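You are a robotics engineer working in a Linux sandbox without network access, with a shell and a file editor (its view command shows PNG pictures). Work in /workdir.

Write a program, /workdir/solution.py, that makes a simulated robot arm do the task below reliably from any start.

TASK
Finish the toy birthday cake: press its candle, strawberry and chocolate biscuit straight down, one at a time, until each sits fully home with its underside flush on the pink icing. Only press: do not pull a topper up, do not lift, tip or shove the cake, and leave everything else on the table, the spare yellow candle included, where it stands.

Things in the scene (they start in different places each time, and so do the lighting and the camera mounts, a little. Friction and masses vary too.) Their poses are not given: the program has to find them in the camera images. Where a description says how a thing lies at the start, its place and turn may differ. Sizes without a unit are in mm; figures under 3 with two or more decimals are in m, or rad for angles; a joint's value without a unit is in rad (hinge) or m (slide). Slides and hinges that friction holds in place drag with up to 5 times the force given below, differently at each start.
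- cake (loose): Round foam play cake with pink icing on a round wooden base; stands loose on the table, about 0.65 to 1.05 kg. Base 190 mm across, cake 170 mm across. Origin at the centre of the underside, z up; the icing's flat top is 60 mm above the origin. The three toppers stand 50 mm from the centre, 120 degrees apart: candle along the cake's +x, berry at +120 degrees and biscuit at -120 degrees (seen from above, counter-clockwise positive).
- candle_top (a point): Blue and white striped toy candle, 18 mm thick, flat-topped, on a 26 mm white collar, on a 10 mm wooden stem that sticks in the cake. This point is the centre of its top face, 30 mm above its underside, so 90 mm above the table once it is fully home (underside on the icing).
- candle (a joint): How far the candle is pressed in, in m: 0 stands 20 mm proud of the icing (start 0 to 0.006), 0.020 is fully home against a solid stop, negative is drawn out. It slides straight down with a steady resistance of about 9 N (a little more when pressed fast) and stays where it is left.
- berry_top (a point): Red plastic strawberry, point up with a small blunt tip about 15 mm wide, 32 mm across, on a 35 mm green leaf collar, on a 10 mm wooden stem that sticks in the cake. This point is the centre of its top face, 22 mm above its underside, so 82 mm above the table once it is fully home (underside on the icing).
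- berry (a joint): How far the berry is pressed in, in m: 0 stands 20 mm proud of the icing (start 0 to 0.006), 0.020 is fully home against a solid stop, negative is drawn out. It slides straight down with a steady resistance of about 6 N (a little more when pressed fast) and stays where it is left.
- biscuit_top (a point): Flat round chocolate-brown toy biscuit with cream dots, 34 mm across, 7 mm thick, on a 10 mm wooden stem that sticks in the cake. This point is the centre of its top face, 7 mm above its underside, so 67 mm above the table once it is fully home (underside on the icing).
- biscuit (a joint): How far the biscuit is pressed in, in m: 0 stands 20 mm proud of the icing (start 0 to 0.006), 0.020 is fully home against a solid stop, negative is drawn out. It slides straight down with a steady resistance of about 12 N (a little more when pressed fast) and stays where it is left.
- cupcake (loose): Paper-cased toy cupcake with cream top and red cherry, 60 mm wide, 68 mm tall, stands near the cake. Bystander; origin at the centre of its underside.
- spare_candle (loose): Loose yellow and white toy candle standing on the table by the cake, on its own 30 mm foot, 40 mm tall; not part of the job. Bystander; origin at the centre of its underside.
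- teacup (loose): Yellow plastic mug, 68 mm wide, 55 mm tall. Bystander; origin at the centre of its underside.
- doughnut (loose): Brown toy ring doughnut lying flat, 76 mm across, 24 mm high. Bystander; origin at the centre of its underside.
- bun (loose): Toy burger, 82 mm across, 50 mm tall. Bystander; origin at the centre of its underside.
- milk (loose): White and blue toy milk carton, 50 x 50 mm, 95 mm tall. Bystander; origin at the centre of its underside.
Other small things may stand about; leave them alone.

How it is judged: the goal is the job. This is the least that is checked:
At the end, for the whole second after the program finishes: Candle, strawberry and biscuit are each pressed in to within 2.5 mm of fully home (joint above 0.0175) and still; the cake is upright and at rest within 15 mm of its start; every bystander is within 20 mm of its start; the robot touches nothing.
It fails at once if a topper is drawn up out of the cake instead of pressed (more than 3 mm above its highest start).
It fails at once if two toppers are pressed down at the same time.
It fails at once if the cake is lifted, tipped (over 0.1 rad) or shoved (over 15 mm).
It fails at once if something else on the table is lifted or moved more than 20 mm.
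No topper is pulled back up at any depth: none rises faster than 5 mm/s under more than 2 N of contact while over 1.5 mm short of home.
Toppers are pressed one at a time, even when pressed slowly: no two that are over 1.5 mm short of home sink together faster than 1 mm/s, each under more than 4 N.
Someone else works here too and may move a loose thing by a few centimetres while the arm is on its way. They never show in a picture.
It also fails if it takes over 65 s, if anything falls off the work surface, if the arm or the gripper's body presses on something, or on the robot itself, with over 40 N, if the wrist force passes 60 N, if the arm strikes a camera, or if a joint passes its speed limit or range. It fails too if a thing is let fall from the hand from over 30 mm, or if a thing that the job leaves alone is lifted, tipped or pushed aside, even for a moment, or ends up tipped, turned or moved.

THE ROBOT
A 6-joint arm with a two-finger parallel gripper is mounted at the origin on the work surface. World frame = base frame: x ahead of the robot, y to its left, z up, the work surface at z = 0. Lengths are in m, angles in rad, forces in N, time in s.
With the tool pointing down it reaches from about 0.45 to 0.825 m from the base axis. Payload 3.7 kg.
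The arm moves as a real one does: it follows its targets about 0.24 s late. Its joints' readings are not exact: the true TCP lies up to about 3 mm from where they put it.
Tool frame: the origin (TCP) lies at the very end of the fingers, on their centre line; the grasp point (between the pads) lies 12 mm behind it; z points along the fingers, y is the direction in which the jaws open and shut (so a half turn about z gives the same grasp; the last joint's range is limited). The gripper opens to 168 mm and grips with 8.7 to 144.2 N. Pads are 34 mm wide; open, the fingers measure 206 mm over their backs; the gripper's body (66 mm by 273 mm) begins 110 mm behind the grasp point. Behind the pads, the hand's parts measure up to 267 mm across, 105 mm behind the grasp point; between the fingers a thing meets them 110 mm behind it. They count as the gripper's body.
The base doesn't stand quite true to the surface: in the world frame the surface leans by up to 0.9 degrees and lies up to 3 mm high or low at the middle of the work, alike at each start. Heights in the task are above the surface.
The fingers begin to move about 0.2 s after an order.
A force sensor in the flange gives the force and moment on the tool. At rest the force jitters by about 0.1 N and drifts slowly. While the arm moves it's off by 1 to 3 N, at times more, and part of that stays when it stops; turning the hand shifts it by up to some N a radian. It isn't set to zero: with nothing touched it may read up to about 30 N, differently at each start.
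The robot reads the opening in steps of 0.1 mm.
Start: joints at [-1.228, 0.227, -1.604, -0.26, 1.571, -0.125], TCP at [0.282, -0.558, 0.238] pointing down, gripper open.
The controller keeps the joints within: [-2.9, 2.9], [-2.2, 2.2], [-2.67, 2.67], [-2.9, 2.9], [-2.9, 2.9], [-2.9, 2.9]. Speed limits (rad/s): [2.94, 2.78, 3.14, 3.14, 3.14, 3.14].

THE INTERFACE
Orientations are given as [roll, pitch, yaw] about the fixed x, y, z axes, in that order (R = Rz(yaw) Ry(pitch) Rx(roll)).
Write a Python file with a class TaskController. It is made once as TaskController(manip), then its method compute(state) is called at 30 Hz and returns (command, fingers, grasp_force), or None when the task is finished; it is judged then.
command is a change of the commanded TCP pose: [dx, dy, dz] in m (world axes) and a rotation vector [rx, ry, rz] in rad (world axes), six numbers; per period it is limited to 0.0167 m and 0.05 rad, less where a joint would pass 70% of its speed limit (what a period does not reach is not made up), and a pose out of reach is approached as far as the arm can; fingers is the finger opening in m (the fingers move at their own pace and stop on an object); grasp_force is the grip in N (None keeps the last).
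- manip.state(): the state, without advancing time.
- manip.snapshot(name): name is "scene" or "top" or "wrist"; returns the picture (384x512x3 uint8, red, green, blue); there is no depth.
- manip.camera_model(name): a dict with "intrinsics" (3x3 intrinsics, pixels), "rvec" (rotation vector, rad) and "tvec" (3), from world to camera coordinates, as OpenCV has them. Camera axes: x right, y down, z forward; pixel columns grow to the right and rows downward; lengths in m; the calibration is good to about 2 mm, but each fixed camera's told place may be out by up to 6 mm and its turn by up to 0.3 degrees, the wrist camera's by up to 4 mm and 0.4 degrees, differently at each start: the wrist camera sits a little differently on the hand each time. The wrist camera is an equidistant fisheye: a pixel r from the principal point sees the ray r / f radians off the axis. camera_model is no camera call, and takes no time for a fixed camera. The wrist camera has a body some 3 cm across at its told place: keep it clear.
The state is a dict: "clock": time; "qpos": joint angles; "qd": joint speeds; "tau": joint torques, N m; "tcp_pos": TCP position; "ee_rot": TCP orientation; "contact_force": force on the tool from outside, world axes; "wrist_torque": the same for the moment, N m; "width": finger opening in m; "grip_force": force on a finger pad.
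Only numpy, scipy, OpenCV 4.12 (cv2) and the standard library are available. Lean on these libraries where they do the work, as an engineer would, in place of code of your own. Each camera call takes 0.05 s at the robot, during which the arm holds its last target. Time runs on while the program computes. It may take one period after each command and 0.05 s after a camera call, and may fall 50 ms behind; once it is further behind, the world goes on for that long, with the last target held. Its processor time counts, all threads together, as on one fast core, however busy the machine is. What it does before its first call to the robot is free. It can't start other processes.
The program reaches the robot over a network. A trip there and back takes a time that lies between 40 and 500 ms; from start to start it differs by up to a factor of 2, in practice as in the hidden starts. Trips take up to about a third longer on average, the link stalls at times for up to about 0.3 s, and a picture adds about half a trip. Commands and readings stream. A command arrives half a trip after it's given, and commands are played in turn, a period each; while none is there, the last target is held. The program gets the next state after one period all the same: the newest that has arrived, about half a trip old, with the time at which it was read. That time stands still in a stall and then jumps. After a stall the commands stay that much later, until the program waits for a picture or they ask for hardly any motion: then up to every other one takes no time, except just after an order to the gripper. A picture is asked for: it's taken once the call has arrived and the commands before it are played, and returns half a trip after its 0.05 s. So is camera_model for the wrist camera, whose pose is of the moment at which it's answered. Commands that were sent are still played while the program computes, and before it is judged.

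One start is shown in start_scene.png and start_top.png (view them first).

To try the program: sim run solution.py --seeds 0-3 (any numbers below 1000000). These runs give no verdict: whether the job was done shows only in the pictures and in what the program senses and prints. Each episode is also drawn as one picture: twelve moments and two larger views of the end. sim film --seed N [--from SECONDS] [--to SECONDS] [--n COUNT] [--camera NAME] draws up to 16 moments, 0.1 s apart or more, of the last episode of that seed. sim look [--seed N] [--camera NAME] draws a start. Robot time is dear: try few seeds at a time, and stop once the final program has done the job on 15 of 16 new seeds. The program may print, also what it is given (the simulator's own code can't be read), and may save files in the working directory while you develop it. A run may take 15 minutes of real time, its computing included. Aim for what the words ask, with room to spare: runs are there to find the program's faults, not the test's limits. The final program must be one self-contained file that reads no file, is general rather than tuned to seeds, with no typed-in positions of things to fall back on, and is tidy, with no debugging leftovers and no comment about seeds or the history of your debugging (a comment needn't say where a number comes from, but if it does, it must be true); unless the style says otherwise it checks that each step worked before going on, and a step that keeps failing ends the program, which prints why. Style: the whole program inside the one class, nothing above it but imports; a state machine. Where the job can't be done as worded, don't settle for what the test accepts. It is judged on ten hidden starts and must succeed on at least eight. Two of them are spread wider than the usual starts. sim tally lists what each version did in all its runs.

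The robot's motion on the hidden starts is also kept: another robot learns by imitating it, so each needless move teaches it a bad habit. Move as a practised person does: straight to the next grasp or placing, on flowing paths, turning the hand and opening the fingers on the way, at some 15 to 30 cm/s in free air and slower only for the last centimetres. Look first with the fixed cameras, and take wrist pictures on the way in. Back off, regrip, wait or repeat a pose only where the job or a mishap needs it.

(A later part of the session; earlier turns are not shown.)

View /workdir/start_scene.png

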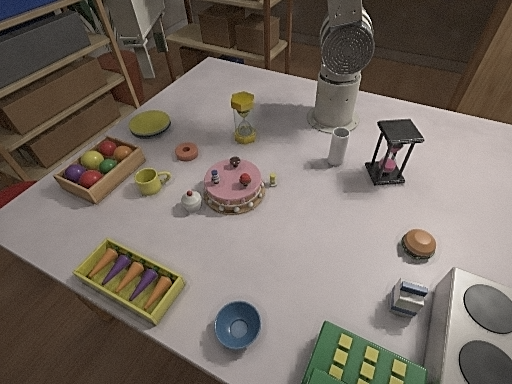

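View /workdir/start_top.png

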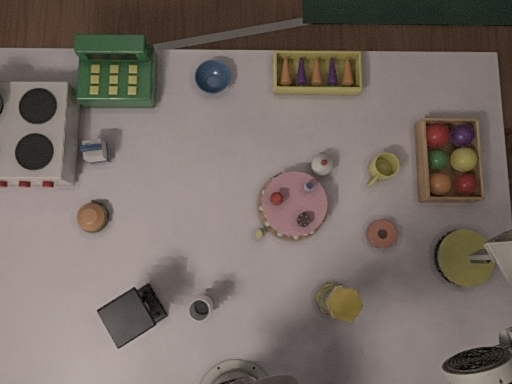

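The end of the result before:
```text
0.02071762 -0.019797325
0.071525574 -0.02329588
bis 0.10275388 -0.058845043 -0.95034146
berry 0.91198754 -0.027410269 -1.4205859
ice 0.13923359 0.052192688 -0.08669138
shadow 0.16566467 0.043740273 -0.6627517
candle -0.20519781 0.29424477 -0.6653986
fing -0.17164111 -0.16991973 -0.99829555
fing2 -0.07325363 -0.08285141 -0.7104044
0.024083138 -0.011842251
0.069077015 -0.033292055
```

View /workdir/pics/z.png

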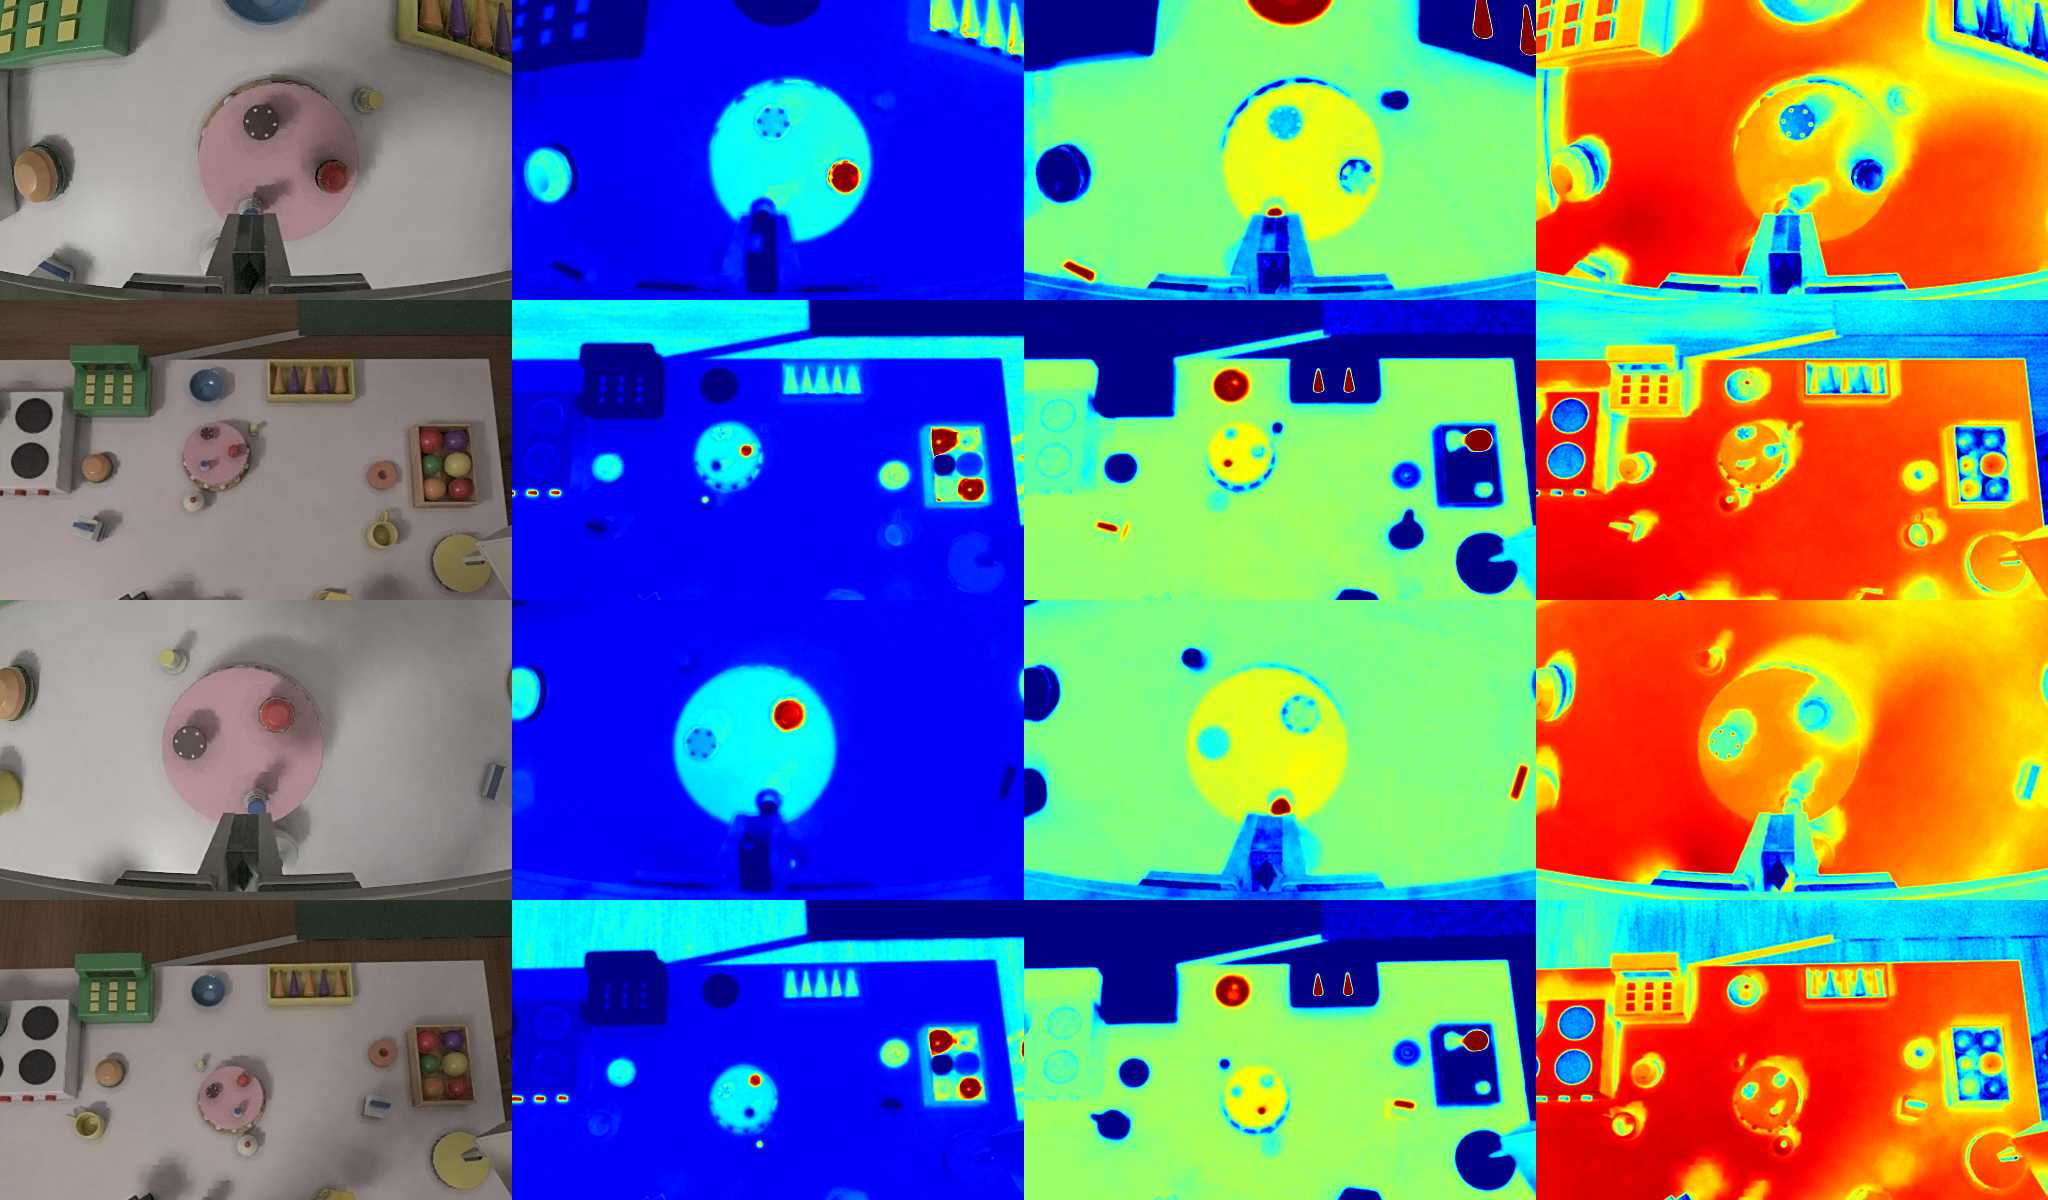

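```bash
cd /workdir; cat > solution.py <<'E'
from collections import deque

import cv2
import numpy as np
from scipy.spatial.transform import Rotation


class TaskController:
    """Presses the candle, berry and biscuit home with the tips of the shut fingers.

    locate -> travel -> look -> reach -> press -> (reach -> press ...) -> leave

    A fixed camera finds the cake and a wrist picture on the way in refines it. A
    topper counts as home once the force sensor feels a solid stop at its home height.
    Each state is a method that returns a command, or None once it has handed over.
    """

    DT = 1 / 30
    MAX_TRIES = 3

    # The cake (m). Toppers go tallest first, which keeps the hops between them low.
    ICING_Z = 0.060
    ICING_RADIUS = 0.085
    TOPPER_CIRCLE = 0.050
    STROKE = 0.020
    TOPPERS = (  # name, bearing on the cake, height of its top when home, radius
        ("candle", 0.0, 0.090, 0.009),
        ("berry", 2 * np.pi / 3, 0.082, 0.015),
        ("biscuit", -2 * np.pi / 3, 0.067, 0.017),
    )

    # Looking (m).
    WORK_CENTRE = np.array([0.60, 0.0])
    WORK_HALF_WIDTH = 0.50
    LOOK_Z = 0.160
    LOOK_STANDOFF = 0.045  # short of the topper, so that the fingers do not hide it
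    MIN_REACH = 0.45

    # Moving (m, s).
    FREE_SPEED = 0.28
    ACCELERATION = 0.6
    BRAKING = 1.8  # speed = BRAKING * distance ** (2/3) is a constant-jerk stop
    PRESS_SPEED = 0.030
    CREEP_SPEED = 0.0015
    PRESS_EASING = 0.2
    ENTRY_GAP = 0.008
    HOP_HEIGHT = 0.035

    # Pressing (N, m). Under load the arm yields upward and outward about equally.
    GRIP = 40.0
    COMPLIANCE = 0.00016
    NOMINAL_DRAG = 12.0
    STOP_RISE = 5.0  # load beyond the sliding drag that shows the stop
    PUSH_RISE = 16.0  # load beyond the sliding drag that is aimed for
    MAX_LOAD = 50.0
    PRESS_TIMEOUT = 9.0

    def __init__(self, manip):
        self.manip = manip
        self.step = self._locate
        self.state = None
        self.pos = None  # commanded TCP position
        self.yaw = None  # commanded turn of the hand
        self.centre = None  # cake centre (x, y)
        self.cake_yaw = None
        self.index = 0  # topper in hand
        self.height_error = None  # felt minus nominal home height, once one is felt
        self.failures = {}
        self.readings = deque(maxlen=5)  # (clock, TCP height, upward force)

    def compute(self, state):
        self.state = state
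        if not self.readings or state["clock"] > self.readings[-1][0]:
            self.readings.append((state["clock"], state["tcp_pos"][2], state["contact_force"][2]))
        while self.step is not None:
            command = self.step()
            if command is not None:
                return command, 0.0, self.GRIP
        return None

    # ------------------------------------------------------------------ states

    def _locate(self):
        """Find the cake with a fixed camera."""
        self.pos = np.array(self.state["tcp_pos"], float)
        self.yaw = self.state["ee_rot"][2]
        camera = ("top", "scene")[self.failures.get("locate", 0) % 2]
        self.centre, self.cake_yaw = self._find_cake(camera, self.WORK_CENTRE, self.WORK_HALF_WIDTH, 0.0025)
        if self.cake_yaw is not None:
            self._start_travel()
        elif not self._may_retry("locate", f"the {camera} camera does not show the cake and its toppers"):
            self.step = None

    def _look(self):
        """Refine the cake's pose with the wrist camera; it may have been moved meanwhile."""
        centre, cake_yaw = self._find_cake("wrist", self.centre, 0.20, 0.001)
        self.state = self.manip.state()
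        self.pos[2] = self.state["tcp_pos"][2]
        if centre is not None:
            self.centre = centre
        if cake_yaw is None:
            if self._may_retry("look", "the wrist camera does not show the cake and its toppers"):
                self._start_path([self.pos, self._look_point(self.failures["look"])], self._look)
            else:
                self.step = None
        elif self.state["width"] > 0.004:
            if not self._may_retry("shut", "the fingers are not shut"):
                self.step = None
        else:
            self.cake_yaw = cake_yaw
            self._start_reach([self.pos])

    def _begin_press(self):
        self.zero_force = None
        self.drag = self.NOMINAL_DRAG
        self.load = 0.0
        self.press_start = self.state["clock"]
        self.step = self._press

    def _press(self):
        """Push straight down until the load rises beyond the sliding drag and the tip stands."""
        name, _, nominal_home, _ = self.TOPPERS[self.index]
        height_known = self.height_error is not None
        home = nominal_home + (self.height_error or 0.0)
        window = 0.0045 if height_known else 0.007
        _, heights, forces = np.array(self.readings).T
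        z = heights[-1]

        if self.zero_force is None or z > home + self.STROKE + window:
            self.zero_force = np.median(forces)
        load = np.median(forces[-3:]) - self.zero_force
        self.load += 0.3 * (max(load, 0.0) - self.load)
        if z > home + window:
            self.drag = max(self.NOMINAL_DRAG, np.median(forces) - self.zero_force)

        standing = np.ptp(heights[-4:]) < 0.0003
        if abs(z - home) <= window and standing and load > self.drag + self.STOP_RISE:
            print(f"{name} is home: stop felt at {z * 1000:.1f} mm, {load:.0f} N, after sliding at {self.drag:.0f} N")
            return self._topper_done(z - nominal_home)
        if z < home - window:
            return self._press_failed(f"no stop felt at the {name}'s home height")
        if load > self.MAX_LOAD or self.state["clock"] - self.press_start > self.PRESS_TIMEOUT:
            return self._press_failed(f"the {name} is stuck {(z - home) * 1000:.1f} mm from home under {load:.0f} N")

        # Readings come late, so the load is bounded through the target: it runs to the
        # expected stop, and beyond that stays a set deflection below the last reading.
        blind_load = min(self.drag + (8.0 if height_known else 0.0), 0.7 * self.MAX_LOAD)
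        push_load = min(self.drag + self.PUSH_RISE, self.MAX_LOAD)
        goal = min(home - blind_load * self.COMPLIANCE, z - push_load * self.COMPLIANCE)
        speed = np.clip((self.pos[2] - goal) / self.PRESS_EASING, self.CREEP_SPEED, self.PRESS_SPEED)

        # Leaning inward against the arm's outward yield keeps the push vertical.
        spot = self._topper_xy()
        xy = spot - self.load * self.COMPLIANCE * spot / np.linalg.norm(spot)
        return self._command(np.r_[xy, self.pos[2] - speed * self.DT], self.yaw)

    def _follow(self):
        """Run along the planned path, turning the hand on the way."""
        length = self.path_s[-1]
        left = length - self.travelled
        if left <= 1e-6:
            self.step = self.after_path
            return None
        self.speed = min(
            self.FREE_SPEED,
            self.speed + self.ACCELERATION * self.DT,
            self.end_speed + self.BRAKING * left ** (2 / 3),
        )
        self.travelled = min(length, self.travelled + self.speed * self.DT)
        point = np.array([np.interp(self.travelled, self.path_s, axis) for axis in self.path.T])
        return self._command(point, np.interp(self.travelled, [0.0, length], self.path_yaw))

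    # ------------------------------------------------------------- transitions

    def _start_travel(self):
        """Head for the look point, bowing outward only if the line runs too near the base."""
        goal = self._look_point()
        middle = (self.pos + goal) / 2
        middle[:2] *= max(1.0, (self.MIN_REACH + 0.07) / np.linalg.norm(middle[:2]))
        facing_out = np.arctan2(self.centre[1], self.centre[0])
        self._start_path(self._bezier(self.pos, middle, goal), self._look, yaw=facing_out)

    def _start_reach(self, lead_in):
        """Arc over to the topper and come down on it vertically, already at pressing speed."""
        spot = self._topper_xy()
        top = self.TOPPERS[self.index][2] + self.STROKE + (self.height_error or 0.0)
        start = lead_in[-1]
        crest = top + self.HOP_HEIGHT
        arc = self._bezier(
            start, np.r_[start[:2], max(crest, start[2])], np.r_[spot, crest], np.r_[spot, top + self.ENTRY_GAP]
        )
        self._start_path([*lead_in, *arc], self._begin_press, end_speed=self.PRESS_SPEED)

    def _topper_done(self, height_error):
        lead_in = self._unloading_path()
        self.height_error = height_error
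        self.index += 1
        if self.index < len(self.TOPPERS):
            self._start_reach(lead_in)
        else:
            print("the cake is finished")
            self._start_leave(lead_in)

    def _press_failed(self, reason):
        lead_in = self._unloading_path()
        if self._may_retry(self.TOPPERS[self.index][0], reason):
            start = lead_in[-1]
            arc = self._bezier(start, np.r_[start[:2], self.LOOK_Z + 0.02], self._look_point(1))
            self._start_path([*lead_in, *arc], self._look)
        else:
            self._start_leave(lead_in)

    def _start_leave(self, lead_in):
        """Lift straight up, clear of the toppers, and finish."""
        self._start_path([*lead_in, np.r_[lead_in[-1][:2], self.LOOK_Z - 0.02]], None)

    def _may_retry(self, what, reason):
        self.failures[what] = self.failures.get(what, 0) + 1
        retry = self.failures[what] < self.MAX_TRIES
        print(f"{reason}: {'trying again' if retry else 'giving up'}")
        return retry

    # ------------------------------------------------------------------ motion

    def _topper_xy(self):
        bearing = self.cake_yaw + self.TOPPERS[self.index][1]
        return self.centre + self.TOPPER_CIRCLE * np.array([np.cos(bearing), np.sin(bearing)])

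    def _look_point(self, wider=0):
        """Where the wrist camera sees the cake; each step wider is higher and further back."""
        outward = self.centre / np.linalg.norm(self.centre)
        xy = self._topper_xy() - (self.LOOK_STANDOFF + 0.02 * wider) * outward
        xy *= max(1.0, self.MIN_REACH / np.linalg.norm(xy))
        return np.r_[xy, self.LOOK_Z + 0.04 * wider]

    def _unloading_path(self):
        """Take off the load and the inward lean together, so that the cake is not dragged."""
        return [self.pos, np.r_[self._topper_xy(), self.pos[2] + self.load * self.COMPLIANCE]]

    @staticmethod
    def _bezier(*controls):
        t = np.linspace(0.0, 1.0, 80)[:, None, None]
        points = np.array(controls)[None]
        while points.shape[1] > 1:
            points = (1 - t) * points[:, :-1] + t * points[:, 1:]
        return points[:, 0]

    def _start_path(self, points, after, end_speed=0.0, yaw=None):
        self.path = np.array(points)
        self.path_s = np.r_[0.0, np.cumsum(np.linalg.norm(np.diff(self.path, axis=0), axis=1))]
        self.path_yaw = (self.yaw, self.yaw if yaw is None else yaw)
        self.travelled = self.speed = 0.0
        self.end_speed = end_speed
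        self.after_path = after
        self.step = self._follow

    def _command(self, pos, yaw):
        command = np.r_[pos - self.pos, 0.0, 0.0, yaw - self.yaw]
        self.pos, self.yaw = pos, yaw
        return command

    # ------------------------------------------------------------------ vision

    def _find_cake(self, camera, around, half_width, cell):
        """Take a picture; return the cake's centre and turn, each None if it is not seen."""
        masks = self._colour_masks(self.manip.snapshot(camera))
        model = self.manip.camera_model(camera)

        def plan_view(mask, middle, cells, z):
            return self._plan_view(masks[mask], model, camera == "wrist", middle, cells, cell, z)

        # The centre: the disc that holds the most pink and has none just outside.
        cells = round(half_width / cell)
        disc = self._disc(self.ICING_RADIUS / cell, margin=round(0.012 / cell))
        rim = self._disc((self.ICING_RADIUS + 0.010) / cell, margin=round(0.012 / cell), size=len(disc)) - disc
        pink = plan_view("icing", around, cells, self.ICING_Z)
        score = cv2.filter2D(pink, -1, (disc - rim) / disc.sum(), borderType=cv2.BORDER_CONSTANT)
        if score.max() < 0.35:
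            return None, None
        rows, columns = np.nonzero(score > score.max() - 0.002)
        centre = around + (np.array([columns.mean(), rows.mean()]) - cells) * cell

        # The turn: the one at which the three toppers' colours best fill their places.
        cells = round(self.ICING_RADIUS / cell)
        turns = np.radians(np.arange(0.0, 360.0, 0.5))
        fills = []
        for i, (name, bearing, home, radius) in enumerate(self.TOPPERS):
            top = home if i < self.index else home + 0.85 * self.STROKE
            seen_z = top - (0.012 if name == "berry" else 0.0)  # a berry is widest below its tip
            spot = self._disc(radius / cell)
            fill = cv2.filter2D(plan_view(name, centre, cells, seen_z), -1, spot / spot.sum())
            ring = cells + self.TOPPER_CIRCLE / cell * np.float32([np.cos(turns + bearing), np.sin(turns + bearing)])
            fills.append(cv2.remap(fill, ring[:1], ring[1:], cv2.INTER_LINEAR)[0])
        total = np.sum(fills, axis=0)
        turn = np.angle(np.exp(1j * turns[total > total.max() - 0.08]).sum())
        if np.sum(np.array(fills)[:, total.argmax()] > 0.4) < 2:
            return centre, None
        return centre, turn

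    @staticmethod
    def _colour_masks(picture):
        """Classify by colour ratios relative to the table's, which shadows hardly change."""
        red, green, blue = cv2.split(np.log(cv2.GaussianBlur(picture.astype(np.float32), (0, 0), 0.8) + 2))
        table = green > np.percentile(green[::4, ::4], 60)
        redness, blueness = red - green, blue - green
        redness -= np.median(redness[table])
        blueness -= np.median(blueness[table])
        reddish = (redness > 0.075) & (redness < 0.4)
        return {
            "icing": reddish & (blueness > 0.015),
            "biscuit": reddish & (blueness < 0.015),
            "berry": redness > 0.45,
            "candle": blueness - redness > 0.25,
        }

    @staticmethod
    def _plan_view(mask, model, fisheye, middle, cells, cell, z):
        """Resample a mask onto a level grid at height z: columns along x, rows along y."""
        rotation = Rotation.from_rotvec(np.ravel(model["rvec"])).as_matrix()
        corner = np.r_[middle - cells * cell, z]
        grid_to_ray = np.c_[rotation[:, :2] * cell, rotation @ corner + np.ravel(model["tvec"])]
        lens = cv2.fisheye if fisheye else cv2
        map_x, map_y = lens.initUndistortRectifyMap(
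            np.asarray(model["intrinsics"], float), np.zeros(4), np.linalg.inv(grid_to_ray), np.eye(3),
            (2 * cells + 1, 2 * cells + 1), cv2.CV_32FC1,
        )
        return cv2.remap(mask.astype(np.float32), map_x, map_y, cv2.INTER_LINEAR)

    @staticmethod
    def _disc(radius, half_size=None):
        """A soft-edged disc kernel; sizes in cells."""
        half_size = int(np.ceil(half_size or radius))
        rows, columns = np.ogrid[-half_size:half_size + 1, -half_size:half_size + 1]
        return np.clip(radius + 0.5 - np.hypot(rows, columns), 0.0, 1.0).astype(np.float32)
E
python3 - <<'E'
s=open('solution.py').read()
s=s.replace('''        disc = self._disc(self.ICING_RADIUS / cell, margin=round(0.012 / cell))
        rim = self._disc((self.ICING_RADIUS + 0.010) / cell, margin=round(0.012 / cell), size=len(disc)) - disc
''','''        outer = (self.ICING_RADIUS + 0.010) / cell
        disc = self._disc(self.ICING_RADIUS / cell, outer)
        rim = self._disc(outer) - disc
''').replace('''ring = cells + self.TOPPER_CIRCLE / cell * np.float32([np.cos(turns + bearing), np.sin(turns + bearing)])''','''ring = cells + self.TOPPER_CIRCLE / cell * np.array([np.cos(turns + bearing), np.sin(turns + bearing)])
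            ring = ring.astype(np.float32)''')
open('solution.py','w').write(s)
E
cat > off.py <<'E'
import pickle,glob,cv2,numpy as np,time
from solution import TaskController as T
class M:
    def snapshot(s,n): return s.im
    def camera_model(s,n): return s.m
m=M();t=T(m)
def f(n,im,mod,*a):
    m.im,m.m=im,mod;t0=time.process_time();c,y=t._find_cake(n,*a)
    return '%s %s %s %.0fms'%(n,None if c is None else (c*1e3).round(1),None if y is None else round(np.degrees(y),1),1e3*(time.process_time()-t0)),c
for fn in sorted(glob.glob('data/p_*')):
    d=pickle.load(open(fn,'rb'))
    print([f(n,d[n],d[n+'_m'],t.WORK_CENTRE,.5,.0025)[0] for n in ('top','scene')])
for fn in sorted(glob.glob('data/e_*')):
    log,pics=pickle.load(open(fn,'rb'));t.index=0
    for p in pics:
        if p[0]=='top': s,c=f('top',p[2],p[3],t.WORK_CENTRE,.5,.0025);print(s)
        if p[0]=='wrist' and p[1]!='start':
            if 'down' in p[1]: t.index+=1;continue
            print(p[1],f('wrist',p[2],p[3],c,.2,.001)[0])
E
python3 off.py
```

```text
['top [660.   42.5] 146.5 52ms', 'scene [645.  40.] 146.0 23ms']
['top [537.5  16.2] -160.2 22ms', 'scene [542.5  10. ] -161.8 23ms']
['top [ 585. -145.] 142.5 22ms', 'scene [ 586.2 -137.5] 141.5 22ms']
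['top [562.5  37.5] -157.5 24ms', 'scene [553.8  40. ] -158.2 23ms']
['top [570.  -56.2] -86.0 24ms', 'scene [570.  -56.2] None 25ms']
['top [522.5 -16.2] -13.8 25ms', 'scene [522.5 -17.5] -10.3 25ms']
top [660.   42.5] 146.2 25ms
high wrist [647.  46.] 147.2 27ms
candlehover wrist [647.3  45.2] 147.0 24ms
candlenear wrist [647.5  44.5] 147.5 24ms
berryhover wrist [648.  46.] 148.0 25ms
berrynear wrist [648.5  46. ] 148.5 24ms
biscuithover wrist [651.5  45. ] None 24ms
biscuitnear wrist None None 17ms
top [536.7  16.7] -160.8 21ms
high wrist [535.  15.] -160.5 23ms
candlehover wrist [535.  15.] -160.8 23ms
candlenear wrist [535.  15.] -161.0 23ms
berryhover wrist [537.   14.1] None 24ms
berrynear wrist [539.3  13.4] None 22ms
biscuithover wrist [537.5  12.1] -161.2 22ms
biscuitnear wrist [539.5  11.4] None 20ms
```

```bash
cd /workdir; python3 - <<'E'
s=open('solution.py').read()
def rep(a,b):
    global s
    assert a in s,a
    s=s.replace(a,b)
rep('''        self.step = self._locate
''','''        self.step = self._prepare
''')
rep('''        self.centre = None  # cake''','''        self.wrist_lens = None
        self.wrist_mount = None  # tool to wrist camera, 4x4
        self.centre = None  # cake''')
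rep('''    def _locate(self):
        """Find the cake with a fixed camera."""
        self.pos = np.array(self.state["tcp_pos"], float)
        self.yaw = self.state["ee_rot"][2]
''','''    def _prepare(self):
        """Note the start pose and, while the arm stands, where the wrist camera sits on the hand."""
        self.pos = np.array(self.state["tcp_pos"], float)
        self.yaw = self.state["ee_rot"][2]
        self.wrist_lens, world_to_camera = self._camera("wrist")
        self.wrist_mount = world_to_camera @ self._tool_pose()
        self.step = self._locate

    def _locate(self):
        """Find the cake with a fixed camera."""
''')
rep("    locate -> travel -> look -> reach -> press -> (reach -> press ...) -> leave","    prepare -> locate -> travel -> look -> (reach -> press) x 3 -> leave")
rep('''        self.state = self.manip.state()
        self.pos[2]''','''        self.pos[2]''')
rep('''        model = self.manip.camera_model(camera)

''','''        self.state = self.manip.state()
        if camera == "wrist":
            view = cv2.fisheye, self.wrist_lens, self.wrist_mount @ np.linalg.inv(self._tool_pose())
        else:
            view = cv2, *self._camera(camera)

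''')
rep('''masks[mask], model, camera == "wrist", middle''','''masks[mask], view, middle''')
rep('''    def _plan_view(mask, model, fisheye, middle, cells, cell, z):''','''    def _plan_view(mask, view, middle, cells, cell, z):''')
rep('''        rotation = Rotation.from_rotvec(np.ravel(model["rvec"])).as_matrix()
        corner = np.r_[middle - cells * cell, z]
        grid_to_ray = np.c_[rotation[:, :2] * cell, rotation @ corner + np.ravel(model["tvec"])]
        lens = cv2.fisheye if fisheye else cv2
        map_x, map_y = lens.initUndistortRectifyMap(
            np.asarray(model["intrinsics"], float), np.zeros(4), np.linalg.inv(grid_to_ray), np.eye(3),
            (2 * cells + 1, 2 * cells + 1), cv2.CV_32FC1,
        )
''','''        projection, intrinsics, world_to_camera = view
        corner = np.r_[middle - cells * cell, z, 1.0]
        grid_to_ray = np.c_[world_to_camera[:3, :2] * cell, world_to_camera[:3] @ corner]
        map_x, map_y = projection.initUndistortRectifyMap(
            intrinsics, np.zeros(4), np.linalg.inv(grid_to_ray), np.eye(3), (2 * cells + 1,) * 2, cv2.CV_32FC1
        )
''')
rep('''    def _find_cake(''','''    @staticmethod
    def _transform(rotation, translation):
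        return np.vstack([np.c_[rotation.as_matrix(), translation], [0.0, 0.0, 0.0, 1.0]])

    def _tool_pose(self):
        return self._transform(Rotation.from_euler("xyz", self.state["ee_rot"]), self.state["tcp_pos"])

    def _camera(self, name):
        """The intrinsics and the world-to-camera transform."""
        model = self.manip.camera_model(name)
        return np.array(model["intrinsics"]), self._transform(Rotation.from_rotvec(model["rvec"]), model["tvec"])

    def _find_cake(''')
open('solution.py','w').write(s)
E
cat > mkdev.sh <<'E'
sed 's/^class TaskController:/class Base:/; s/^        if np.sum(np.array(fills)/        print("  ",camera,(centre*1e3).round(1),round(np.degrees(turn),1),"disc %.2f"%score.max(),np.array(fills)[:, total.argmax()].round(2),"t=%.2f"%self.state["clock"])\n&/' solution.py > dev.py
cat >> dev.py <<'F'

import pickle,time
class Spy:
    def __init__(s,m): s.m=m; s.pics=[]
    def __getattr__(s,k): return getattr(s.m,k)
    def snapshot(s,n):
        im=s.m.snapshot(n); s.pics.append((n,im,s.m.state())); return im
class TaskController(Base):
    def __init__(s,m):
        super().__init__(Spy(m)); s.log=[]; s.tail=0
    def compute(s,st):
        r=super().compute(st)
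        s.log.append((s.step.__name__ if s.step else '',s.index,s.pos.copy(),st))
        if r is None:
            s.tail+=1
            if s.tail<25: return np.zeros(6),0.0,None
            s.manip.snapshot('scene'); s.index=2; s._find_cake('wrist',s.centre,.2,.001)
            n='data/d_%d.pkl'%(time.time()*1000); print(n)
            pickle.dump((s.log,s.manip.pics),open(n,'wb'))
        return r
F
E
sh mkdev.sh; sim run dev.py --seeds 2-5
```

```text
seed 2: ran (15.62 s)
  peaks (forces smoothed over 0.04 s; joint_speed as a share of its limit): {'wrist_N': 47.28, 'joint_speed': 0.21}
  printed:
       top [562.5  37.5] -158.0 disc 0.83 [0.23 0.73 0.9 ] t=0.65
       wrist [550.2  46.2] -157.0 disc 0.84 [0.8  0.87 0.85] t=3.88
    candle is home: stop felt at 89.8 mm, 21 N, after sliding at 14 N
    berry is home: stop felt at 81.8 mm, 18 N, after sliding at 12 N
    biscuit is home: stop felt at 67.9 mm, 36 N, after sliding at 14 N
    the cake is finished
       wrist [550.9  37.1] -159.8 disc 0.70 [0.77 0.87 0.73] t=14.20
    data/d_1799213821198.pkl
seed 3: ran (16.28 s)
  peaks (forces smoothed over 0.04 s; joint_speed as a share of its limit): {'wrist_N': 37.26, 'joint_speed': 0.19}
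  printed:
       top [ 585. -145.] 142.5 disc 0.81 [0.41 0.87 0.9 ] t=0.57
       wrist [ 586.5 -129. ] 143.0 disc 0.84 [0.79 0.93 0.89] t=3.41
    candle is home: stop felt at 89.2 mm, 19 N, after sliding at 13 N
    berry is home: stop felt at 80.4 mm, 19 N, after sliding at 13 N
    biscuit is home: stop felt at 66.8 mm, 28 N, after sliding at 13 N
    the cake is finished
       wrist [ 586.5 -138.9] 139.5 disc 0.46 [0.   0.93 0.59] t=14.84
    data/d_1799213823092.pkl
seed 4: ran (15.51 s)
  peaks (forces smoothed over 0.04 s; joint_speed as a share of its limit): {'wrist_N': 47.8, 'joint_speed': 0.23}
  printed:
       top [570. -55.] -85.2 disc 0.79 [0.11 0.78 0.88] t=0.55
       wrist [575.8 -45.4] -85.8 disc 0.80 [0.64 0.88 0.85] t=3.48
    candle is home: stop felt at 89.4 mm, 19 N, after sliding at 13 N
    berry is home: stop felt at 81.7 mm, 19 N, after sliding at 13 N
    biscuit is home: stop felt at 66.8 mm, 30 N, after sliding at 13 N
    the cake is finished
       wrist [573.1 -51.3] -86.2 disc 0.78 [0.66 0.86 0.53] t=14.09
    data/d_1799213821271.pkl
seed 5: ran (16.29 s)
  peaks (forces smoothed over 0.04 s; joint_speed as a share of its limit): {'wrist_N': 43.31, 'joint_speed': 0.2}
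  printed:
       top [522.5 -16.2] -13.5 disc 0.81 [0.31 0.77 0.86] t=0.88
       wrist [527.   -7.4] -12.3 disc 0.65 [0.79 0.89 0.07] t=4.03
    candle is home: stop felt at 90.0 mm, 22 N, after sliding at 14 N
    berry is home: stop felt at 81.4 mm, 18 N, after sliding at 13 N
    biscuit is home: stop felt at 66.3 mm, 28 N, after sliding at 13 N
    the cake is finished
       wrist [523.1 -14.3] -13.3 disc 0.74 [0.82 0.87 0.31] t=14.85
    data/d_1799213822046.pkl
seed 2 drawn, picture: /workdir/pics/film_12_2.png
seed 3 drawn, picture: /workdir/pics/film_12_3.png
seed 4 drawn, picture: /workdir/pics/film_12_4.png
seed 5 drawn, picture: /workdir/pics/film_12_5.png
4 run
```

```bash
cd /workdir; cat > lg.py <<'E'
import pickle,sys,numpy as np
log,pics=pickle.load(open(sys.argv[1],'rb'))
for p in pics: print(p[0],p[2]['clock'],p[2]['tcp_pos'].round(4))
a,b,k=map(float,sys.argv[2:5])
f0=None
for i,l in enumerate(log):
    st=l[3]
    if a<=st['clock']<=b and i%k==0:
        if f0 is None:f0=st['contact_force']
        print(i,l[0],l[1],'%.2f'%st['clock'],(l[2]*1e3).round(1),(st['tcp_pos']*1e3).round(1),(st['contact_force']-f0).round(1))
E
python3 lg.py data/d_1799213821198.pkl 2.6 14 2
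```

```text
top 0.65 [ 0.2817 -0.5574  0.238 ]
wrist 3.875 [0.4708 0.0128 0.1609]
scene 13.7917 [0.5564 0.0954 0.1396]
wrist 14.2 [0.5564 0.0954 0.1397]
60 _follow 0 2.65 [453.1 -85.1 172.5] [ 416.  -237.8  193.7] [0. 0. 0.]
62 _follow 0 2.73 [456.8 -66.9 170.2] [ 422.4 -215.6  190.7] [ 1.   0.3 -1. ]
64 _follow 0 2.79 [460.3 -48.7 168. ] [ 426.8 -200.   188.7] [ 0.  -0.5 -0.9]
66 _follow 0 2.86 [463.5 -30.9 165.7] [ 431.6 -182.1  186.3] [-0.3  0.1 -0.1]
68 _follow 0 2.93 [466.  -16.4 163.9] [ 436.7 -161.9  183.7] [-0.4  0.7  0. ]
70 _follow 0 3.00 [467.9  -5.1 162.6] [ 441.2 -144.   181.4] [ 0.1 -0.5  1.1]
72 _follow 0 3.07 [469.3   3.2 161.5] [ 445.4 -126.   179.1] [-0.5  0.1 -0.1]
74 _follow 0 3.13 [470.2   9.1 160.8] [ 449.5 -107.9  177.2] [0.2 0.2 1.1]
76 _follow 0 3.20 [470.8  12.9 160.4] [453.5 -89.9 175.2] [-0.6 -0.1  0.8]
78 _follow 0 3.27 [471.1  14.9 160.1] [457.2 -71.8 173. ] [-0.3  0.   0.4]
80 _follow 0 3.33 [471.2  15.7 160. ] [460.6 -54.  170.8] [0.7 0.2 0.5]
82 _follow 0 3.41 [471.8  16.  160.6] [463.7 -35.6 168.3] [-0.5  1.9  0.8]
84 _follow 0 3.94 [474.6  16.9 159. ] [471.   13.5 160.8] [-0.1  1.1  0.8]
86 _follow 0 4.01 [479.5  18.5 155.9] [471.2  13.9 160.8] [0.  0.7 0.6]
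88 _follow 0 4.10 [486.2  20.7 150.9] [471.3  14.3 160.8] [-0.1  0.3  0.6]
90 _follow 0 4.17 [494.   23.3 143.1] [471.4  14.6 160.7] [-0.7  0.3  0.6]
92 _follow 0 4.23 [500.6  25.4 133.2] [471.4  14.8 160.7] [-0.7  0.5  1. ]
94 _follow 0 4.28 [503.4  26.4 125. ] [471.4  14.9 160.6] [-0.3  0.5  0.8]
96 _follow 0 4.34 [504.1  26.6 119.4] [471.8  15.1 160.7] [-0.3  0.6  0.8]
98 _press 0 4.42 [504.1  26.6 117. ] [473.7  15.7 160.4] [-1.7  0.6  1.2]
100 _press 0 4.50 [504.1  26.6 115. ] [477.4  16.7 159. ] [-2.4  1.6  2. ]
102 _press 0 4.57 [504.1  26.6 113. ] [482.3  18.2 155.9] [-0.8  1.1  1.7]
104 _press 0 4.63 [504.1  26.6 111. ] [488.2  20.1 150.6] [-0.7  0.8  2.7]
106 _press 0 4.70 [504.1  26.6 109. ] [493.7  22.2 143. ] [0.6 0.5 2. ]
108 _press 0 4.73 [504.1  26.6 107. ] [495.9  23.1 138.6] [1.2 1.1 1.8]
110 _press 0 4.73 [504.1  26.6 105. ] [495.9  23.1 138.6] [1.2 1.1 1.8]
112 _press 0 4.91 [504.1  26.6 103. ] [502.   25.7 120.8] [-0.2  0.9 -0.7]
114 _press 0 4.97 [504.1  26.6 101. ] [503.   25.9 117.8] [-0.6  0.9 -0.4]
116 _press 0 5.01 [504.1  26.6  99. ] [503.5  26.  116.8] [-0.3  1.1 -0.3]
118 _press 0 5.08 [504.1  26.6  97. ] [504.1  26.  115.4] [-0.4  1.1  0.4]
120 _press 0 5.09 [504.1  26.6  95. ] [504.2  26.  115.1] [-0.2  0.9  0.1]
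122 _press 0 5.15 [504.1  26.6  93. ] [504.6  26.  114.2] [-0.7  0.6  0.8]
124 _press 0 5.31 [504.   26.6  91.5] [504.9  26.  110.6] [-0.5  1.4  0.6]
126 _press 0 5.36 [504.   26.6  90.5] [504.8  26.1 108.9] [-0.8  1.2  1.1]
128 _press 0 5.42 [503.3  26.6  89.7] [505.1  26.  107.4] [-6.5  1.3 14.2]
130 _press 0 5.48 [502.6  26.5  89.1] [505.3  26.  105.7] [-7.   1.3 13.4]
132 _press 0 5.57 [502.3  26.5  88.7] [505.4  26.  103.2] [-6.8  1.4 13.7]
134 _press 0 5.63 [502.1  26.5  88.4] [505.4  26.  101.3] [-6.6  1.2 13.6]
136 _press 0 5.70 [502.   26.5  88.2] [505.4  26.   99.3] [-5.9  1.3 13.9]
138 _press 0 5.78 [501.9  26.5  88.1] [505.4  26.   97. ] [-5.7  1.2 13.9]
140 _press 0 5.83 [501.9  26.5  88. ] [505.4  26.   95.4] [-5.1  1.7 13.7]
142 _press 0 5.88 [501.9  26.5  87.9] [505.4  26.   94.2] [-4.4  1.4 13.2]
144 _press 0 5.94 [502.   26.5  87.8] [505.3  26.   93. ] [-3.3  2.2 13. ]
146 _press 0 6.01 [502.   26.5  87.7] [505.2  26.   92.1] [-0.8  2.1 12.8]
148 _press 0 6.06 [502.   26.5  87.4] [505.2  26.1  91.7] [ 0.6  1.8 12.8]
150 _press 0 6.12 [502.   26.5  87.2] [505.1  26.   91.4] [ 2.2  1.9 12.7]
152 _press 0 6.23 [502.1  26.5  86.9] [505.1  26.1  91.1] [ 3.9  1.6 12.7]
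154 _press 0 6.30 [502.1  26.5  86.7] [505.1  26.1  90.9] [ 4.8  1.3 12.5]
156 _press 0 6.37 [502.1  26.5  86.5] [505.   26.1  90.8] [ 4.8  1.5 12.6]
158 _press 0 6.43 [502.1  26.5  86.3] [505.   26.1  90.6] [ 4.9  1.4 12.7]
160 _press 0 6.50 [502.1  26.5  86.1] [505.1  26.1  90.4] [ 4.4  1.3 12.4]
162 _press 0 6.57 [502.1  26.5  85.9] [505.   26.1  90.2] [ 4.4  1.6 12.6]
164 _press 0 6.62 [502.1  26.5  85.7] [505.   26.1  90. ] [ 4.3  1.4 12.8]
166 _press 0 6.68 [501.9  26.5  85.5] [505.2  26.   89.9] [ 0.9  1.7 17.8]
168 _follow 1 6.75 [502.2  26.5  85.9] [505.3  26.   89.8] [-2.6  1.9 23.1]
170 _follow 1 6.83 [504.1  26.6  88.5] [505.4  26.   89.8] [-6.3  1.9 28. ]
172 _follow 1 6.89 [504.7  26.6  94.5] [505.5  26.   89.7] [-8.9  2.1 32. ]
174 _follow 1 6.96 [507.2  26.3 102.7] [505.6  26.   89.7] [-12.2   2.6  35.8]
176 _follow 1 7.01 [513.4  25.5 112.1] [505.6  25.9  89.6] [-14.4   2.7  38.9]
178 _follow 1 7.05 [524.5  24.1 120.4] [505.7  26.   89.6] [-16.1   2.8  41. ]
180 _follow 1 7.12 [540.   22.2 126.1] [505.9  25.9  89.6] [-14.3   2.4  40.3]
182 _follow 1 7.18 [558.2  20.  127.9] [505.9  25.9  89.6] [-16.    2.7  42.9]
184 _follow 1 7.30 [573.   18.2 125.8] [505.5  25.9  89.7] [-2.7  2.4 21.7]
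186 _follow 1 7.36 [583.4  16.9 121.2] [504.3  26.1  90.2] [-0.4  1.7 -0.6]
188 _follow 1 7.42 [588.8  16.2 115.3] [503.7  26.2  92.7] [-2.4  0.5 -2.7]
190 _follow 1 7.51 [590.1  16.1 110.4] [509.1  25.6 101.7] [-1.9  0.9 -1.4]
192 _press 1 7.58 [590.   16.1 108.8] [517.9  24.7 110.8] [-1.5  1.   0.9]
194 _press 1 7.64 [590.   16.1 106.8] [529.6  23.5 119.1] [-0.9  0.8  2.3]
196 _press 1 7.68 [590.   16.1 104.8] [537.2  22.7 122.7] [-1.4  0.2  2.5]
198 _press 1 7.76 [590.1  16.1 102.8] [551.4  21.2 125.9] [-2.   1.2  1.8]
200 _press 1 7.83 [590.1  16.1 100.8] [563.4  19.7 125.3] [-0.2  0.2  2.8]
202 _press 1 7.88 [590.1  16.1  98.8] [571.   18.8 122.9] [0.9 0.3 2.3]
204 _press 1 7.94 [590.1  16.1  96.8] [577.8  17.9 117.6] [0.3 0.6 0.7]
206 _press 1 8.02 [590.1  16.1  94.8] [582.3  17.2 112. ] [0.5 0.8 0. ]
208 _press 1 8.10 [590.1  16.1  92.8] [585.4  16.7 108.5] [-0.1  0.8  0.7]
210 _press 1 8.17 [590.1  16.1  90.8] [587.3  16.4 107.3] [-0.4  0.5  0.4]
212 _press 1 8.22 [590.1  16.1  88.8] [588.6  16.1 106.6] [-0.8  0.7  0.7]
214 _press 1 8.30 [590.1  16.1  86.8] [589.8  15.8 105.1] [-0.8  1.5  0.8]
216 _press 1 8.37 [590.1  16.1  84.8] [590.7  15.7 103.5] [-0.6  1.1  1.2]
218 _press 1 8.43 [590.   16.1  83. ] [591.   15.6 101.7] [0.5 0.7 1.1]
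220 _press 1 8.49 [590.1  16.1  81.6] [590.9  15.5  99.2] [0.1 0.3 0.5]
222 _press 1 8.51 [590.1  16.1  80.7] [590.8  15.6  98.6] [-0.5  0.8  0.5]
224 _press 1 8.57 [590.1  16.1  80.1] [590.8  15.6  96.4] [-4.5  1.4 12.4]
226 _press 1 8.69 [589.1  16.   79.6] [591.3  15.5  93.4] [-6.2  1.8 12.2]
228 _press 1 8.74 [588.7  16.   79.3] [591.4  15.5  92. ] [-5.6  2.1 12. ]
230 _press 1 8.81 [588.5  16.   79.1] [591.4  15.5  90.1] [-5.5  1.4 12.7]
232 _press 1 8.88 [588.3  16.   79. ] [591.4  15.5  88.1] [-5.2  2.3 12.3]
234 _press 1 8.96 [588.3  16.   78.9] [591.3  15.6  85.7] [-5.2  2.4 11.8]
236 _press 1 9.03 [588.3  16.   78.8] [591.3  15.6  84. ] [-5.1  2.2 11.6]
238 _press 1 9.10 [588.3  16.   78.7] [591.3  15.6  82.9] [-3.7  2.3 11.9]
240 _press 1 9.15 [588.3  16.   78.4] [591.3  15.6  82.3] [-2.   1.4 11.4]
242 _press 1 9.22 [588.3  16.   78.1] [591.3  15.6  81.9] [-3.1  1.9 15.8]
244 _follow 2 9.31 [588.6  16.   78.5] [591.3  15.6  81.8] [-4.7  2.4 20.2]
246 _follow 2 9.37 [590.1  16.1  81.3] [591.4  15.6  81.8] [-5.5  2.7 22.3]
248 _follow 2 9.43 [589.8  16.9  87.2] [591.4  15.6  81.7] [-6.1  3.  24.1]
250 _follow 2 9.50 [588.4  20.2  95. ] [591.4  15.6  81.8] [-6.8  2.8 24.9]
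252 _follow 2 9.57 [585.3  27.5 103. ] [591.4  15.6  81.7] [-7.6  2.9 25.7]
254 _follow 2 9.62 [580.4  38.9 109.4] [591.4  15.6  81.7] [-8.7  2.9 26.9]
256 _follow 2 9.62 [574.1  53.8 113. ] [591.4  15.6  81.7] [-8.7  2.9 26.9]
258 _follow 2 9.77 [567.1  70.3 113.1] [591.3  15.6  81.7] [-3.9  2.6 22.4]
260 _follow 2 9.84 [561.7  82.9 109.9] [589.9  15.7  82.3] [0.8 0.3 0.4]
262 _follow 2 9.90 [558.2  91.3 104.7] [588.1  16.4  83.8] [-0.9  0.3 -1.8]
264 _follow 2 9.97 [556.5  95.2  98.8] [587.7  17.7  87.9] [-0.1 -0.6  0.2]
266 _follow 2 9.98 [556.3  95.8  94.8] [587.6  18.2  89.1] [ 0.1 -0.4 -0.2]
268 _press 2 10.05 [556.2  95.8  92.8] [586.5  21.7  94.5] [-0.2 -0.9 -0.5]
270 _press 2 10.16 [556.3  95.8  90.8] [583.1  34.6 105.1] [ 0.7 -0.8  1.4]
272 _press 2 10.20 [556.2  95.8  88.8] [580.5  42.  108.4] [-0.  -1.2  1.7]
274 _press 2 10.27 [556.2  95.8  86.8] [575.5  55.5 111.6] [0.6 0.2 2.3]
276 _press 2 10.36 [556.2  95.8  84.8] [568.3  73.1 111.3] [-0.6  1.3  2.2]
278 _press 2 10.43 [556.2  95.8  82.8] [563.6  83.8 107.4] [-1.1  2.4  1.8]
280 _press 2 10.50 [556.3  95.8  80.8] [560.3  89.4 102.4] [-1.2  2.5  0.8]
282 _press 2 10.57 [556.3  95.8  78.8] [558.1  92.2  97.6] [-0.7  1.7 -0.5]
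284 _press 2 10.62 [556.3  95.8  76.8] [557.1  93.2  94.2] [-0.2  1.5 -0.1]
286 _press 2 10.69 [556.3  95.8  74.8] [556.6  93.6  91.5] [0.3 1.6 0.6]
288 _press 2 10.72 [556.2  95.8  72.8] [556.6  93.8  90.5] [-0.1  1.4  0.3]
290 _press 2 10.78 [556.2  95.8  70.8] [556.7  93.9  89.1] [-0.2  1.   0.8]
292 _press 2 10.89 [556.2  95.8  68.8] [556.7  94.4  86. ] [-0.3  0.6  1.1]
294 _press 2 10.94 [556.1  95.8  67.2] [556.7  94.6  84.6] [-0.4  0.6  0.7]
296 _press 2 11.01 [555.5  95.7  66.1] [557.1  94.7  83. ] [-6.5 -0.5 13.3]
298 _press 2 11.11 [554.8  95.5  65.3] [557.5  94.8  80.6] [-6.8  0.1 14.1]
300 _press 2 11.15 [554.4  95.5  64.7] [557.6  94.8  79.4] [-6.4  0.3 13.2]
302 _press 2 11.18 [554.3  95.5  64.3] [557.5  94.8  78.7] [-6.2  0.1 13.5]
304 _press 2 11.24 [554.2  95.4  64. ] [557.6  94.8  76.7] [-6.4  0.2 13.9]
306 _press 2 11.37 [554.2  95.4  63.8] [557.6  94.8  73. ] [-5.7  0.3 13.3]
308 _press 2 11.43 [554.2  95.4  63.7] [557.6  94.9  71.1] [-4.5  1.2 13.4]
310 _press 2 11.50 [554.2  95.4  63.6] [557.5  94.9  69.5] [-1.9  1.  12.8]
312 _press 2 11.57 [554.2  95.4  63.5] [557.5  94.8  68.5] [ 0.5  1.8 12.4]
314 _press 2 11.57 [554.3  95.4  63.4] [557.5  94.9  68.4] [ 1.1  1.9 12.4]
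316 _press 2 11.63 [554.3  95.5  63.3] [557.6  94.8  67.9] [-8.2  2.1 27.1]
318 _follow 3 11.77 [554.   95.4  63.8] [557.9  94.9  67.9] [-13.1   1.1  36.6]
320 _follow 3 11.84 [556.   95.7  66.4] [558.   94.9  67.8] [-13.7   0.7  39.2]
322 _follow 3 11.90 [556.3  95.8  72.3] [558.2  94.9  67.8] [-14.3   0.4  41.3]
324 _follow 3 11.97 [556.3  95.8  81. ] [558.4  94.9  67.8] [-14.7   0.7  43. ]
326 _follow 3 12.03 [556.3  95.8  92.3] [558.5  94.8  67.8] [-14.8   0.4  44.2]
328 _follow 3 12.10 [556.3  95.8 106.1] [558.7  94.8  67.8] [-15.1   0.5  45.4]
330 _follow 3 12.17 [556.3  95.8 117.9] [558.6  94.9  67.8] [-14.8   0.8  45.6]
332 _follow 3 12.21 [556.3  95.8 126.6] [558.6  94.9  67.8] [-9.3  0.7 40.9]
334 _follow 3 12.22 [556.3  95.8 132.8] [558.5  94.8  67.8] [-3.1  0.9 32.2]
336 _follow 3 12.29 [556.3  95.8 136.8] [557.4  94.8  68. ] [4.7 1.  6.6]
338 _follow 3 12.40 [556.3  95.8 139. ] [554.3  94.7  70.9] [-0.7  1.3 -1.1]
340 _follow 3 12.48 [556.3  95.8 139.9] [554.4  94.7  78.1] [-0.1  0.2 -1.9]
342  3 12.56 [556.3  95.8 140. ] [554.8  94.7  88.2] [-0.4  0.8 -1.2]
344  3 12.62 [556.3  95.8 140. ] [555.6  94.8  99.3] [-0.8  0.3  0.5]
346  3 12.69 [556.3  95.8 140. ] [556.6  94.9 110.5] [-0.2  0.4  1.4]
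348  3 12.74 [556.3  95.8 140. ] [557.1  94.9 117.9] [-0.   1.4  1.6]
350  3 12.81 [556.3  95.8 140. ] [557.4  94.9 125.8] [-0.5  1.1  2.1]
352  3 12.86 [556.3  95.8 140. ] [557.4  94.9 130.2] [-0.2  1.5  1.4]
354  3 12.93 [556.3  95.8 140. ] [557.1  95.  134.1] [-0.6  0.7  1.1]
356  3 13.03 [556.3  95.8 140. ] [556.5  95.  136.8] [-0.2  1.2 -0.1]
358  3 13.10 [556.3  95.8 140. ] [556.2  95.1 137.4] [-0.1  1.   0.2]
360  3 13.17 [556.3  95.8 140. ] [556.   95.2 137.7] [-0.4  0.8  0.3]
362  3 13.22 [556.3  95.8 140. ] [555.9  95.2 138. ] [-0.5  0.8 -0.2]
364  3 13.30 [556.3  95.8 140. ] [556.   95.3 138.5] [-0.6  1.1  0.2]
366  3 13.37 [556.3  95.8 140. ] [556.1  95.3 138.8] [-0.4  0.9  0.1]
```

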